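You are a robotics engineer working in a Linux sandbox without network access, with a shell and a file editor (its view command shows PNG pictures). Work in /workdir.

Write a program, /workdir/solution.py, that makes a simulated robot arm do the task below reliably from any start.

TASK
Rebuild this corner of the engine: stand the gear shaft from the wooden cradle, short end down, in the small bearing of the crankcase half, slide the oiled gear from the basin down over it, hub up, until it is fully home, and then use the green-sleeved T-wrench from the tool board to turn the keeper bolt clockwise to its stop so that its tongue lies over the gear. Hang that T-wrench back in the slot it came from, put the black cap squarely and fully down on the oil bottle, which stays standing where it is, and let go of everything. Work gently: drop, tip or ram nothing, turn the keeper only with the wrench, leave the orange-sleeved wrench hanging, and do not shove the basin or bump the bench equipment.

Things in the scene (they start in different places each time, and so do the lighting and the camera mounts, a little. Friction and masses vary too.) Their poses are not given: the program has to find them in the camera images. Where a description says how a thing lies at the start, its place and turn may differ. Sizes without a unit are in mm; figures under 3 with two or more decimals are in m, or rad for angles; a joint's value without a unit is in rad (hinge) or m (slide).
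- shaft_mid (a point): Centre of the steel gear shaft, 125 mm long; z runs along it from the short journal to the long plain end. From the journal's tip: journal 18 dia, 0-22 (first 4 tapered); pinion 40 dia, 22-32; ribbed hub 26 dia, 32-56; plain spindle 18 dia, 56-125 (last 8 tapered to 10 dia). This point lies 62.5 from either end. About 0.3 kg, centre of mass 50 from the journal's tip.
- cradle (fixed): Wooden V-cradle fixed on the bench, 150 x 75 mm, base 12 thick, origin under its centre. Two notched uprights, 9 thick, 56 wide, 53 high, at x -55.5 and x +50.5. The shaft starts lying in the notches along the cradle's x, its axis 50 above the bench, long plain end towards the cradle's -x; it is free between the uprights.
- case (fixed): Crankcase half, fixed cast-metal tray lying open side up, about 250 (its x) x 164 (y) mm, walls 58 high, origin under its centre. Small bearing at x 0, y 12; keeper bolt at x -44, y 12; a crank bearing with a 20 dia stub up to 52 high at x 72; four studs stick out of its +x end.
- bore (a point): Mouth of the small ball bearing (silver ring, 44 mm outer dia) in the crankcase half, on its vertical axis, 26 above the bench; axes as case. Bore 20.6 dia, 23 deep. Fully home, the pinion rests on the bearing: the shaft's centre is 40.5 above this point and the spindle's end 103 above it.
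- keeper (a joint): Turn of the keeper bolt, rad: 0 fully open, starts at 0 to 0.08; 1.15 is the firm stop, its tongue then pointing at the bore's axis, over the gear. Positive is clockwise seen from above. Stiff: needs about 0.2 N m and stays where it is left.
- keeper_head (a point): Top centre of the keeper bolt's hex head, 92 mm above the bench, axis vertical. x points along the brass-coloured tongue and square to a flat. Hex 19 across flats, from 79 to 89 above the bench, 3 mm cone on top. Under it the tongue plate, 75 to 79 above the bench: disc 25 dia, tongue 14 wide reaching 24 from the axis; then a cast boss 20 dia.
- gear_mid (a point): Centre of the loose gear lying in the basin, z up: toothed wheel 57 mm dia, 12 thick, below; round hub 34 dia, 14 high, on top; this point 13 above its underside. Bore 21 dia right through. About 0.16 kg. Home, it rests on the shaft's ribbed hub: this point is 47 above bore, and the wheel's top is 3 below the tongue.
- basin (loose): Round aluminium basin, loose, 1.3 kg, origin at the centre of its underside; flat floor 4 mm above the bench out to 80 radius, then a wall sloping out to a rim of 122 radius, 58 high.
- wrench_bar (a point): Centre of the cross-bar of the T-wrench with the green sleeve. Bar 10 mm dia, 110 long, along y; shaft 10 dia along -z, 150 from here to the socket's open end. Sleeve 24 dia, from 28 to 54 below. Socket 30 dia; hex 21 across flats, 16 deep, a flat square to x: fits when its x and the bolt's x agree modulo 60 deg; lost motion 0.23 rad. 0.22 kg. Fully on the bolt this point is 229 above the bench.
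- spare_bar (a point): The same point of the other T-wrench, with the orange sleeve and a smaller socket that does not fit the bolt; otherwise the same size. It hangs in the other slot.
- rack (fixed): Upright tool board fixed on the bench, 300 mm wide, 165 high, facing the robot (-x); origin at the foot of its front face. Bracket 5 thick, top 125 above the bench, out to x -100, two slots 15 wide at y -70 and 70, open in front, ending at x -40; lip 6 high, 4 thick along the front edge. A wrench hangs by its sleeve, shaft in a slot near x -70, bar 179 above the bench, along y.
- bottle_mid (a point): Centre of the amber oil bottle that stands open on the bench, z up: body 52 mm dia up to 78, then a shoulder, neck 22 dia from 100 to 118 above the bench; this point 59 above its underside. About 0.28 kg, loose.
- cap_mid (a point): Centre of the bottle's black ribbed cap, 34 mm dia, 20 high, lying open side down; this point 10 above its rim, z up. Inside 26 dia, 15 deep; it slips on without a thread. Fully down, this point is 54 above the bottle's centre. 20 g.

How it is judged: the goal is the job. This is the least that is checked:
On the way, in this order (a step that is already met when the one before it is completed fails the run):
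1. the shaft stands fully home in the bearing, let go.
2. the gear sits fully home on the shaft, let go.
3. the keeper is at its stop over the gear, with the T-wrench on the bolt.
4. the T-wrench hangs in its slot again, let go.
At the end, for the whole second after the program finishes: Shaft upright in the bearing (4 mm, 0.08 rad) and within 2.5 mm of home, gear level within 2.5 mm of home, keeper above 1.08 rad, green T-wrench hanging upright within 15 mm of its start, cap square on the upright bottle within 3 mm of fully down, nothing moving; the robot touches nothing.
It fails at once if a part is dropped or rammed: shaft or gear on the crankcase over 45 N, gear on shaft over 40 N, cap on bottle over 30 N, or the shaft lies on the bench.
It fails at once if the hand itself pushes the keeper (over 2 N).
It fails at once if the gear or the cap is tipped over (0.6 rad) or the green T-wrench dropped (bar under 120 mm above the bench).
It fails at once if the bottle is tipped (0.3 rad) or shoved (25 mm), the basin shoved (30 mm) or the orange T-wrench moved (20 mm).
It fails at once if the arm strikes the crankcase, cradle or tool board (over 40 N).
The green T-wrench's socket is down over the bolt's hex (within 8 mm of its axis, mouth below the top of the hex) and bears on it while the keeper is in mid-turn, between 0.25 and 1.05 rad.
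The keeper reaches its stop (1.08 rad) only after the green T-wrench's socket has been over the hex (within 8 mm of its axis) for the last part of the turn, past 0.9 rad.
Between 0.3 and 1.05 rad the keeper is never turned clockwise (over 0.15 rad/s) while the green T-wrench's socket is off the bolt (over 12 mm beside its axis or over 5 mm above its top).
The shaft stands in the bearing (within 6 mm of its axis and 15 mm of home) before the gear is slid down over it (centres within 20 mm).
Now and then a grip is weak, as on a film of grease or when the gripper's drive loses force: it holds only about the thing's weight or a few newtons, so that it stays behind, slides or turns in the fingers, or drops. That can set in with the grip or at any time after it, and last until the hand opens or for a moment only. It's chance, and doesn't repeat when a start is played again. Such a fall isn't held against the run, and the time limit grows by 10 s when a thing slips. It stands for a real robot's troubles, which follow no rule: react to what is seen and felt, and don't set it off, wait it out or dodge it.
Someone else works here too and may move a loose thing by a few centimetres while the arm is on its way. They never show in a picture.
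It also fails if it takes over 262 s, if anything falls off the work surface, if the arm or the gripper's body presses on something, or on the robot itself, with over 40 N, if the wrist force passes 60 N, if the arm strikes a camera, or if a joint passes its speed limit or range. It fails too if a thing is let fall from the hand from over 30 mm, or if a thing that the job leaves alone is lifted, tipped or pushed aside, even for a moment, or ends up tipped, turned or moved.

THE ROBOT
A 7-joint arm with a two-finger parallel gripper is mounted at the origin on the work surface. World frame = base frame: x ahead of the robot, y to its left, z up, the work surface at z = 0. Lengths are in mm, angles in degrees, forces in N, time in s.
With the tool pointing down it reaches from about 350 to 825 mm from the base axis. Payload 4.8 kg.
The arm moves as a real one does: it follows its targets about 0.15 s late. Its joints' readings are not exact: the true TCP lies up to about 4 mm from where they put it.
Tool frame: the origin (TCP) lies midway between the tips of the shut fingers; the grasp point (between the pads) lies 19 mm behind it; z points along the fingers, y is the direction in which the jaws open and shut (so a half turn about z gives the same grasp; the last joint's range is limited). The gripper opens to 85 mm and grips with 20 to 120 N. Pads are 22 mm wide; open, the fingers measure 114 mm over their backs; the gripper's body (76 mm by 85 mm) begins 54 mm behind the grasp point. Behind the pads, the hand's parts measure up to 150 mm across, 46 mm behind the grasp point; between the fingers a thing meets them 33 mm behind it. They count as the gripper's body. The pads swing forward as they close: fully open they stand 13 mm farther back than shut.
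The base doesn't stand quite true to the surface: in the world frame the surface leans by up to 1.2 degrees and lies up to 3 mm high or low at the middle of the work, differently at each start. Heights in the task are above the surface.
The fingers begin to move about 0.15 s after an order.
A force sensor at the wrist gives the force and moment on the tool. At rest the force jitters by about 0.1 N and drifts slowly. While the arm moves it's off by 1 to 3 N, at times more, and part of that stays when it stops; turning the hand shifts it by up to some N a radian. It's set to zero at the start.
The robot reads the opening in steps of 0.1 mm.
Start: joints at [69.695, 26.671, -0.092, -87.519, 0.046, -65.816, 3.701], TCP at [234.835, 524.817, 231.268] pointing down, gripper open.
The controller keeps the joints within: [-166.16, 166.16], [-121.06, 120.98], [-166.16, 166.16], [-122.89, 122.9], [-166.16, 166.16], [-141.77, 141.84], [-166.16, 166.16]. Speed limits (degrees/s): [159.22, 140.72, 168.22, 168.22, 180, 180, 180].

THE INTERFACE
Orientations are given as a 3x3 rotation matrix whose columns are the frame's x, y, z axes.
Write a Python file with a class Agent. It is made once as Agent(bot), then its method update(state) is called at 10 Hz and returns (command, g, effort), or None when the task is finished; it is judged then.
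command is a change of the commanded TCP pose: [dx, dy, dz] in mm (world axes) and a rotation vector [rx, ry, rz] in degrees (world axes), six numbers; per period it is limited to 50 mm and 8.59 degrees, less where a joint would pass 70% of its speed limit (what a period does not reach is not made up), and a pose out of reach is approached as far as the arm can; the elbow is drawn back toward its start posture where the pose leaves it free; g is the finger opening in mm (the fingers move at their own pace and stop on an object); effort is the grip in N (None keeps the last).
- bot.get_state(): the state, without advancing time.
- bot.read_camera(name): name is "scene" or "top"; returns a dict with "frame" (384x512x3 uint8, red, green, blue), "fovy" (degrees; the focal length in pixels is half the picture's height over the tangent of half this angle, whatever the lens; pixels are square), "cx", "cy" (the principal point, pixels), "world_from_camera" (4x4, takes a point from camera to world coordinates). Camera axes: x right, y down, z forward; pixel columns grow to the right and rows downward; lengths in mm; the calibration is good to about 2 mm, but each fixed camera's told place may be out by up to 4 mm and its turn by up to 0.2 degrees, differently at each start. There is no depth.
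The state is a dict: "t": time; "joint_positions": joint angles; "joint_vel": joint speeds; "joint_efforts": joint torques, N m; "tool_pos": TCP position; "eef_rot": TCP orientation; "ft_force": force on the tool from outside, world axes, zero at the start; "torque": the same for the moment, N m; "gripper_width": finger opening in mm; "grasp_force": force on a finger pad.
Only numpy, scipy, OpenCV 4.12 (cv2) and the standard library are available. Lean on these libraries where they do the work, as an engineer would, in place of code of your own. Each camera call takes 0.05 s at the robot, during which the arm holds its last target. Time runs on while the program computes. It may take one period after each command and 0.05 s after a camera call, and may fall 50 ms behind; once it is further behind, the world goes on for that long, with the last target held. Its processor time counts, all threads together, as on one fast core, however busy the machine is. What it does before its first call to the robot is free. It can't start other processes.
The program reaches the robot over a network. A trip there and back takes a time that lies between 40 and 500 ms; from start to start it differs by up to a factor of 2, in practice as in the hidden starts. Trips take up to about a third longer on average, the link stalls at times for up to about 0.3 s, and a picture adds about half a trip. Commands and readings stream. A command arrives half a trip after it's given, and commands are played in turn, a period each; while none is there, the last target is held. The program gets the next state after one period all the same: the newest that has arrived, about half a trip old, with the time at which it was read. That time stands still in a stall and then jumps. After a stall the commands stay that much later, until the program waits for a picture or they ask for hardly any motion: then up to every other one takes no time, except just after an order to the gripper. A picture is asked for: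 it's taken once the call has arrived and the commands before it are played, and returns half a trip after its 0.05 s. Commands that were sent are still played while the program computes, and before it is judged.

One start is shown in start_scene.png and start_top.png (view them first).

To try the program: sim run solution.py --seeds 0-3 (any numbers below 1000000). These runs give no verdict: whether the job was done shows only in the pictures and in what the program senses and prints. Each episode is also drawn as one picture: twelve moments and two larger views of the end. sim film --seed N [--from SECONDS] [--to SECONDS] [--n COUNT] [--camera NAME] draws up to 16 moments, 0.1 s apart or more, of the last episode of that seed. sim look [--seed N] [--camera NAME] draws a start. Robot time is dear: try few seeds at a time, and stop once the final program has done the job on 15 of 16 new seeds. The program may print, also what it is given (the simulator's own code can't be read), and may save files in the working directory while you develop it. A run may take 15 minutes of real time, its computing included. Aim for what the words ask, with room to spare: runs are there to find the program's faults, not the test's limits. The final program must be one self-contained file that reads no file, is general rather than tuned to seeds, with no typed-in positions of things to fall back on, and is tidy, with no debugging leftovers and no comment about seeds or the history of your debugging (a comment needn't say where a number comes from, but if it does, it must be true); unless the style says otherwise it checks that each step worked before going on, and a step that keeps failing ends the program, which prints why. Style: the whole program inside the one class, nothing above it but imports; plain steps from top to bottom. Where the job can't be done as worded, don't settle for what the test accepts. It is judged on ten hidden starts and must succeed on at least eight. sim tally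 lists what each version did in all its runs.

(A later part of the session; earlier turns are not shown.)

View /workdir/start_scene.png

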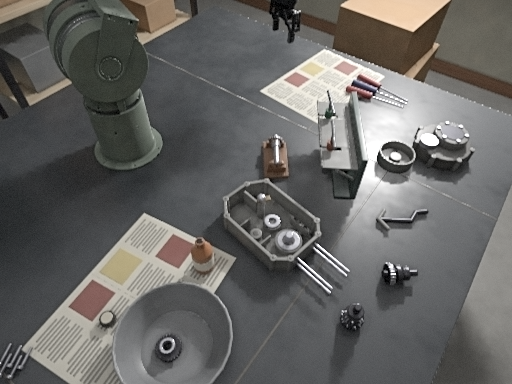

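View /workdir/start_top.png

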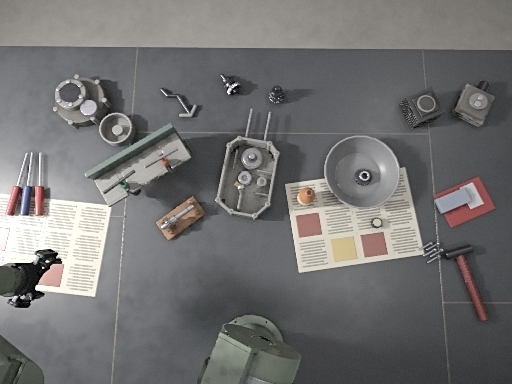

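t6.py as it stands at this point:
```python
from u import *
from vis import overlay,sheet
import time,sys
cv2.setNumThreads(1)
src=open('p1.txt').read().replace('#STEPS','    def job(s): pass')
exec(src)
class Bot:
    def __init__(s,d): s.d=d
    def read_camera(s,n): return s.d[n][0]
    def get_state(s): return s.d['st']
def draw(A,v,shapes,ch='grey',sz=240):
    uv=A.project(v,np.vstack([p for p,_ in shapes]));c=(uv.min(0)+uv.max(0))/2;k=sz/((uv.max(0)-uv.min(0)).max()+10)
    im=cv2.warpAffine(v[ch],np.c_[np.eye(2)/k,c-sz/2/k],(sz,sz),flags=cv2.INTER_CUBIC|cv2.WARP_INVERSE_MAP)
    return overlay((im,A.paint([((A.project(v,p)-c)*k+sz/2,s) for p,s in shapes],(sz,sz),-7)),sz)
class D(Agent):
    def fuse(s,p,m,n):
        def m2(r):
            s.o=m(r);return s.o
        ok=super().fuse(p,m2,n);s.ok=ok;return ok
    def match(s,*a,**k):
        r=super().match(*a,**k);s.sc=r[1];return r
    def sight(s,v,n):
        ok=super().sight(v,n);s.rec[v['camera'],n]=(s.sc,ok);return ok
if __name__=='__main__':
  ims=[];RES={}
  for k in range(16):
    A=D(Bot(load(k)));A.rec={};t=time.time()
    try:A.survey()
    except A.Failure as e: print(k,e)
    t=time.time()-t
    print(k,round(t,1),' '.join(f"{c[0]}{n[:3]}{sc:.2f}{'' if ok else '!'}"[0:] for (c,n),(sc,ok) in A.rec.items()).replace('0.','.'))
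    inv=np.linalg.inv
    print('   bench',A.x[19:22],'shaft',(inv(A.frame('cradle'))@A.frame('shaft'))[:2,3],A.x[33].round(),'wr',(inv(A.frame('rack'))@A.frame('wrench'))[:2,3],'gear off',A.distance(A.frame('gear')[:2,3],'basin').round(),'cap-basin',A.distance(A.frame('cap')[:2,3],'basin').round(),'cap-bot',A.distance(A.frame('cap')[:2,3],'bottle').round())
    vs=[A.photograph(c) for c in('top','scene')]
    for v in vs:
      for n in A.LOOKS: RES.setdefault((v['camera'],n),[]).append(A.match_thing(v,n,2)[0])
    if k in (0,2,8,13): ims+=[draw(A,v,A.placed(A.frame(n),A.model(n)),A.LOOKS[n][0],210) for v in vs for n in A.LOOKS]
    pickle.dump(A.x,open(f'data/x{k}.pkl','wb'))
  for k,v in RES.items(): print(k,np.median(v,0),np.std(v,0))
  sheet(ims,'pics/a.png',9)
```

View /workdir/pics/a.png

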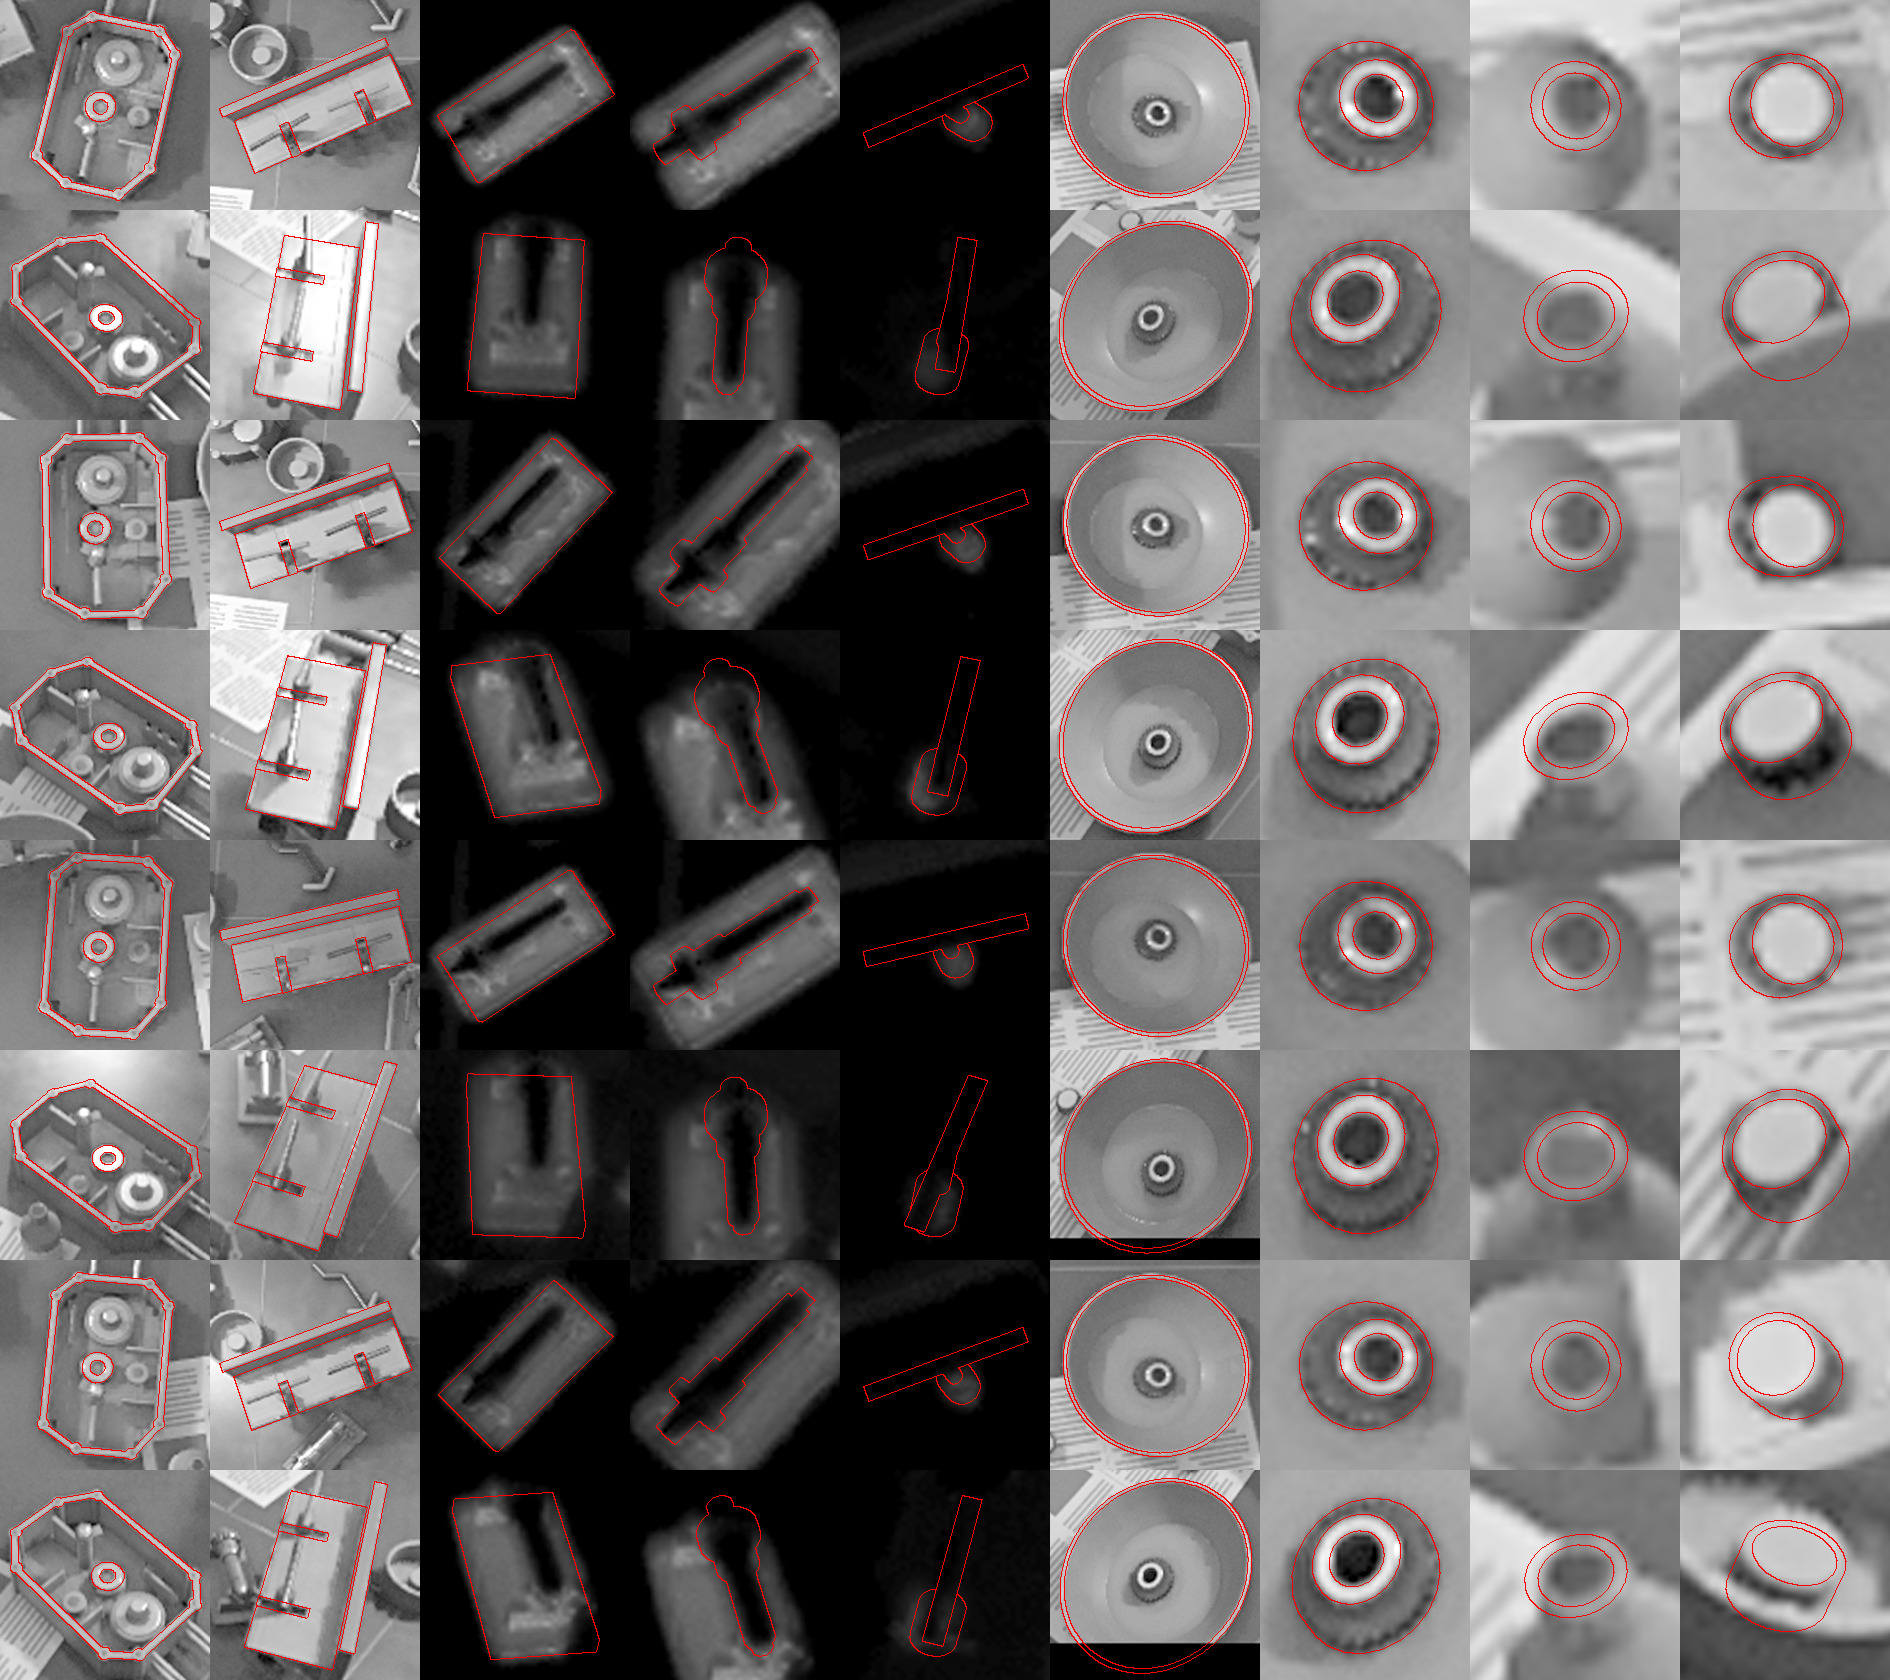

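```bash
cd /workdir; python3 - <<'E'
s=open('p1.txt').read()
s=s.replace('''"amber": 400 * np.clip(np.minimum(red - green, 2 * (green - blue)), 0, None) / (grey + 30),
                "green": 400 *''','''"red": red, "amber": 60 * np.clip(np.minimum(red - green, 2 * (green - blue)), 0, None) / (grey + 30),
                "green": 150 *''')
s=s.replace('"bottle": ("grey"','"bottle": ("red"')
s=s.replace('''noise = 0.2 if name in ("case", "gear", "cap", "bottle") else 0.4''','''noise = {"case": 0.15, "gear": 0.15, "cap": 0.15, "bottle": 0.2, "basin": 1.0}.get(name, 0.4)''')
s=s.replace('''free = self.distance(xy, "basin") > 122''','''free = (self.distance(xy, "basin") > 122) & (np.linalg.norm(xy, axis=-1) < 800)''')
open('p1.txt','w').write(s)
E
sed -i 's/A.LOOKS\[n\]\[0\],210/"red",210/' t6.py
python3 t6.py
```

View /workdir/pics/a.png

```text
0 3.1 tcas.83 trac.74 tcra.27 tbas.67 tgea.85 tbot.57 tcap.83 tsha.25 twre.33 scas.86 sgea.88 sbas.58 sbot.66 scap.58 scra.16! srac.66
   bench [ 0.65 -0.02  2.37] shaft [ 3.7  -1.91] 124.0 wr [-68.45  68.22] gear off 14.0 cap-basin 158.0 cap-bot 180.0
1 2.8 tcas.79 trac.67 tcra.25 tbas.83 tgea.88 tbot.60 tcap.81 tsha.30 twre.33 scas.78 sgea.87 sbas.74 sbot.75 scap.88 scra.26 srac.59
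   bench [ 0.21  1.14 -0.07] shaft [ 0.1  -2.27] 103.0 wr [-69.44  70.83] gear off 14.0 cap-basin 201.0 cap-bot 165.0
2 3.0 tcas.80 trac.68 tcra.20 tbas.73 tgea.85 tbot.54 tcap.89 tsha.20 twre.30 scas.82 sgea.87 sbas.71 sbot.72 scap.81 scra.20! srac.62
   bench [ 0.36 -0.7   1.09] shaft [-2.3  -1.75] 139.0 wr [-65.79 -69.9 ] gear off 10.0 cap-basin 279.0 cap-bot 112.0
3 2.9 tcas.84 trac.69 tcra.25 tbas.70 tgea.87 tbot.48 tcap.80 tsha.27 twre.33 scas.88 sgea.87 sbas.31 sbot.70 scap.83 scra.18! srac.56
   bench [0.25 0.31 2.28] shaft [ 6.32 -4.03] 124.0 wr [-68.6   70.45] gear off 25.0 cap-basin 216.0 cap-bot 122.0
4 2.6 tcas.80 trac.76 tcra.24 tbas.72 tgea.85 tbot.55 tcap.77 tsha.21 twre.31 scas.86 sgea.83 sbas.65 sbot.34 scap.82 scra.20 srac.62
   bench [1.02 0.32 0.21] shaft [ 2.99 -0.62] 127.0 wr [-70.07  69.07] gear off 17.0 cap-basin 211.0 cap-bot 252.0
5 2.8 tcas.84 trac.64 tcra.20 tbas.69 tgea.85 tbot.57 tcap.82 tsha.29 twre.27 scas.81 sgea.88 sbas.39 sbot.66 scap.61 scra.20! srac.65
   bench [0.97 0.34 0.78] shaft [-1.42 -2.86] 107.0 wr [-65.96 -69.06] gear off 6.0 cap-basin 155.0 cap-bot 220.0
6 2.4 tcas.85 trac.72 tcra.24 tbas.75 tgea.88 tbot.60 tcap.73 tsha.20 twre.29 scas.87 sgea.88 sbas.57 sbot.36 scap.83 scra.10! srac.62
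   bench [ 0.9  -0.22  1.23] shaft [ 3.22 -0.84] 136.0 wr [-71.93 -69.11] gear off 21.0 cap-basin 200.0 cap-bot 165.0
7 2.8 tcas.81 trac.71 tcra.23 tbas.74 tgea.90 tbot.62 tcap.75 tsha.28 twre.33 scas.91 sgea.88 sbas.60 sbot.49 scap.82 scra.14! srac.59
   bench [ 0.15  0.74 -0.13] shaft [ 5.05 -2.47] 104.0 wr [-68.57  69.32] gear off 8.0 cap-basin 200.0 cap-bot 83.0
8 2.4 tcas.86 trac.63 tcra.23 tbas.64 tgea.90 tbot.63 tcap.80 tsha.25 twre.27 scas.82 sgea.89 sbas.43 sbot.24! scap.66 scra.11! srac.46
   bench [0.26 0.43 0.78] shaft [ 2.9  -2.02] 125.0 wr [-67.08 -69.68] gear off 20.0 cap-basin 158.0 cap-bot 212.0
9 the cradle is not to be seen
9 1.9 tcas.84 trac.62 tcra.18!
   bench [0.04 0.06 0.23] shaft [-218.11  487.4 ] 0.0 wr [-714.95  138.38] gear off 0.0 cap-basin 0.0 cap-bot 0.0
10 2.7 tcas.84 trac.68 tcra.20 tbas.79 tgea.87 tbot.52 tcap.78 tsha.23 twre.28 scas.88 sgea.87 sbas.69 sbot.51 scap.71 scra.15! srac.65
   bench [0.52 0.73 1.46] shaft [ 4.12 -0.43] 116.0 wr [-66.57 -70.91] gear off 17.0 cap-basin 169.0 cap-bot 74.0
11 2.4 tcas.80 trac.66 tcra.22 tbas.70 tgea.87 tbot.56 tcap.87 tsha.25 twre.36 scas.86 sgea.88 sbas.43 sbot.65 scap.87 scra.27 srac.56
   bench [-0.1   0.04  1.24] shaft [-1.99 -1.74] 130.0 wr [-69.31 -69.41] gear off 5.0 cap-basin 237.0 cap-bot 92.0
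12 2.9 tcas.87 trac.64 tcra.27 tbas.78 tgea.87 tbot.65 tcap.42 tsha.33 twre.27 scas.82 sgea.90 sbas.79 sbot.64 scap.14! scra.20! srac.59
   bench [-0.48 -0.12 -0.31] shaft [-2.11 -2.07] 129.0 wr [-67.27  71.58] gear off 14.0 cap-basin 286.0 cap-bot 331.0
13 the cradle is not to be seen
13 1.9 tcas.82 trac.58 tcra.19!
   bench [0.03 0.04 0.27] shaft [162.26 568.86] 0.0 wr [-737.06  -38.65] gear off 0.0 cap-basin 0.0 cap-bot 0.0
14 2.7 tcas.84 trac.61 tcra.21 tbas.67 tgea.89 tbot.65 tcap.79 tsha.23 twre.25 scas.86 sgea.88 sbas.45 sbot.66 scap.87 scra.13! srac.67
   bench [-0.21 -0.55  1.67] shaft [ 2.21 -3.14] 129.0 wr [-67.01 -68.71] gear off 10.0 cap-basin 233.0 cap-bot 105.0
15 the cradle is not to be seen
15 1.9 tcas.87 trac.60 tcra.17!
   bench [0.02 0.04 0.21] shaft [ 24.33 546.33] 0.0 wr [-702.48   68.67] gear off 0.0 cap-basin 0.0 cap-bot 0.0
('top', 'case') [-0.01 -0.01] [0.05 0.04]
('top', 'rack') [ 0.04 -0.01] [0.1  0.16]
('top', 'cradle') [-0.02 -0.05] [0.43 0.52]
('top', 'shaft') [ 0.02 -0.03] [0.68 0.85]
('top', 'wrench') [-0.02  0.01] [0.55 0.72]
('top', 'basin') [ 0.35 -0.42] [0.41 0.7 ]
('top', 'gear') [ 0.01 -0.01] [0.71 0.59]
('top', 'bottle') [-0.02 -0.16] [0.71 0.73]
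('top', 'cap') [0.02 0.05] [0.57 0.6 ]
('scene', 'case') [-0.02  0.  ] [0.45 0.45]
('scene', 'rack') [-0.   -0.03] [0.36 0.2 ]
('scene', 'cradle') [-0.06 -0.72] [0.71 0.84]
('scene', 'shaft') [ 0.33 -1.21] [1.03 1.03]
('scene', 'wrench') [-0.58 -0.58] [0.95 1.05]
('scene', 'basin') [ 0.01 -0.24] [0.27 0.91]
('scene', 'gear') [0.   0.04] [0.34 0.58]
('scene', 'bottle') [-0.07 -0.18] [0.69 0.69]
('scene', 'cap') [0.03 0.05] [0.8  0.67]
```

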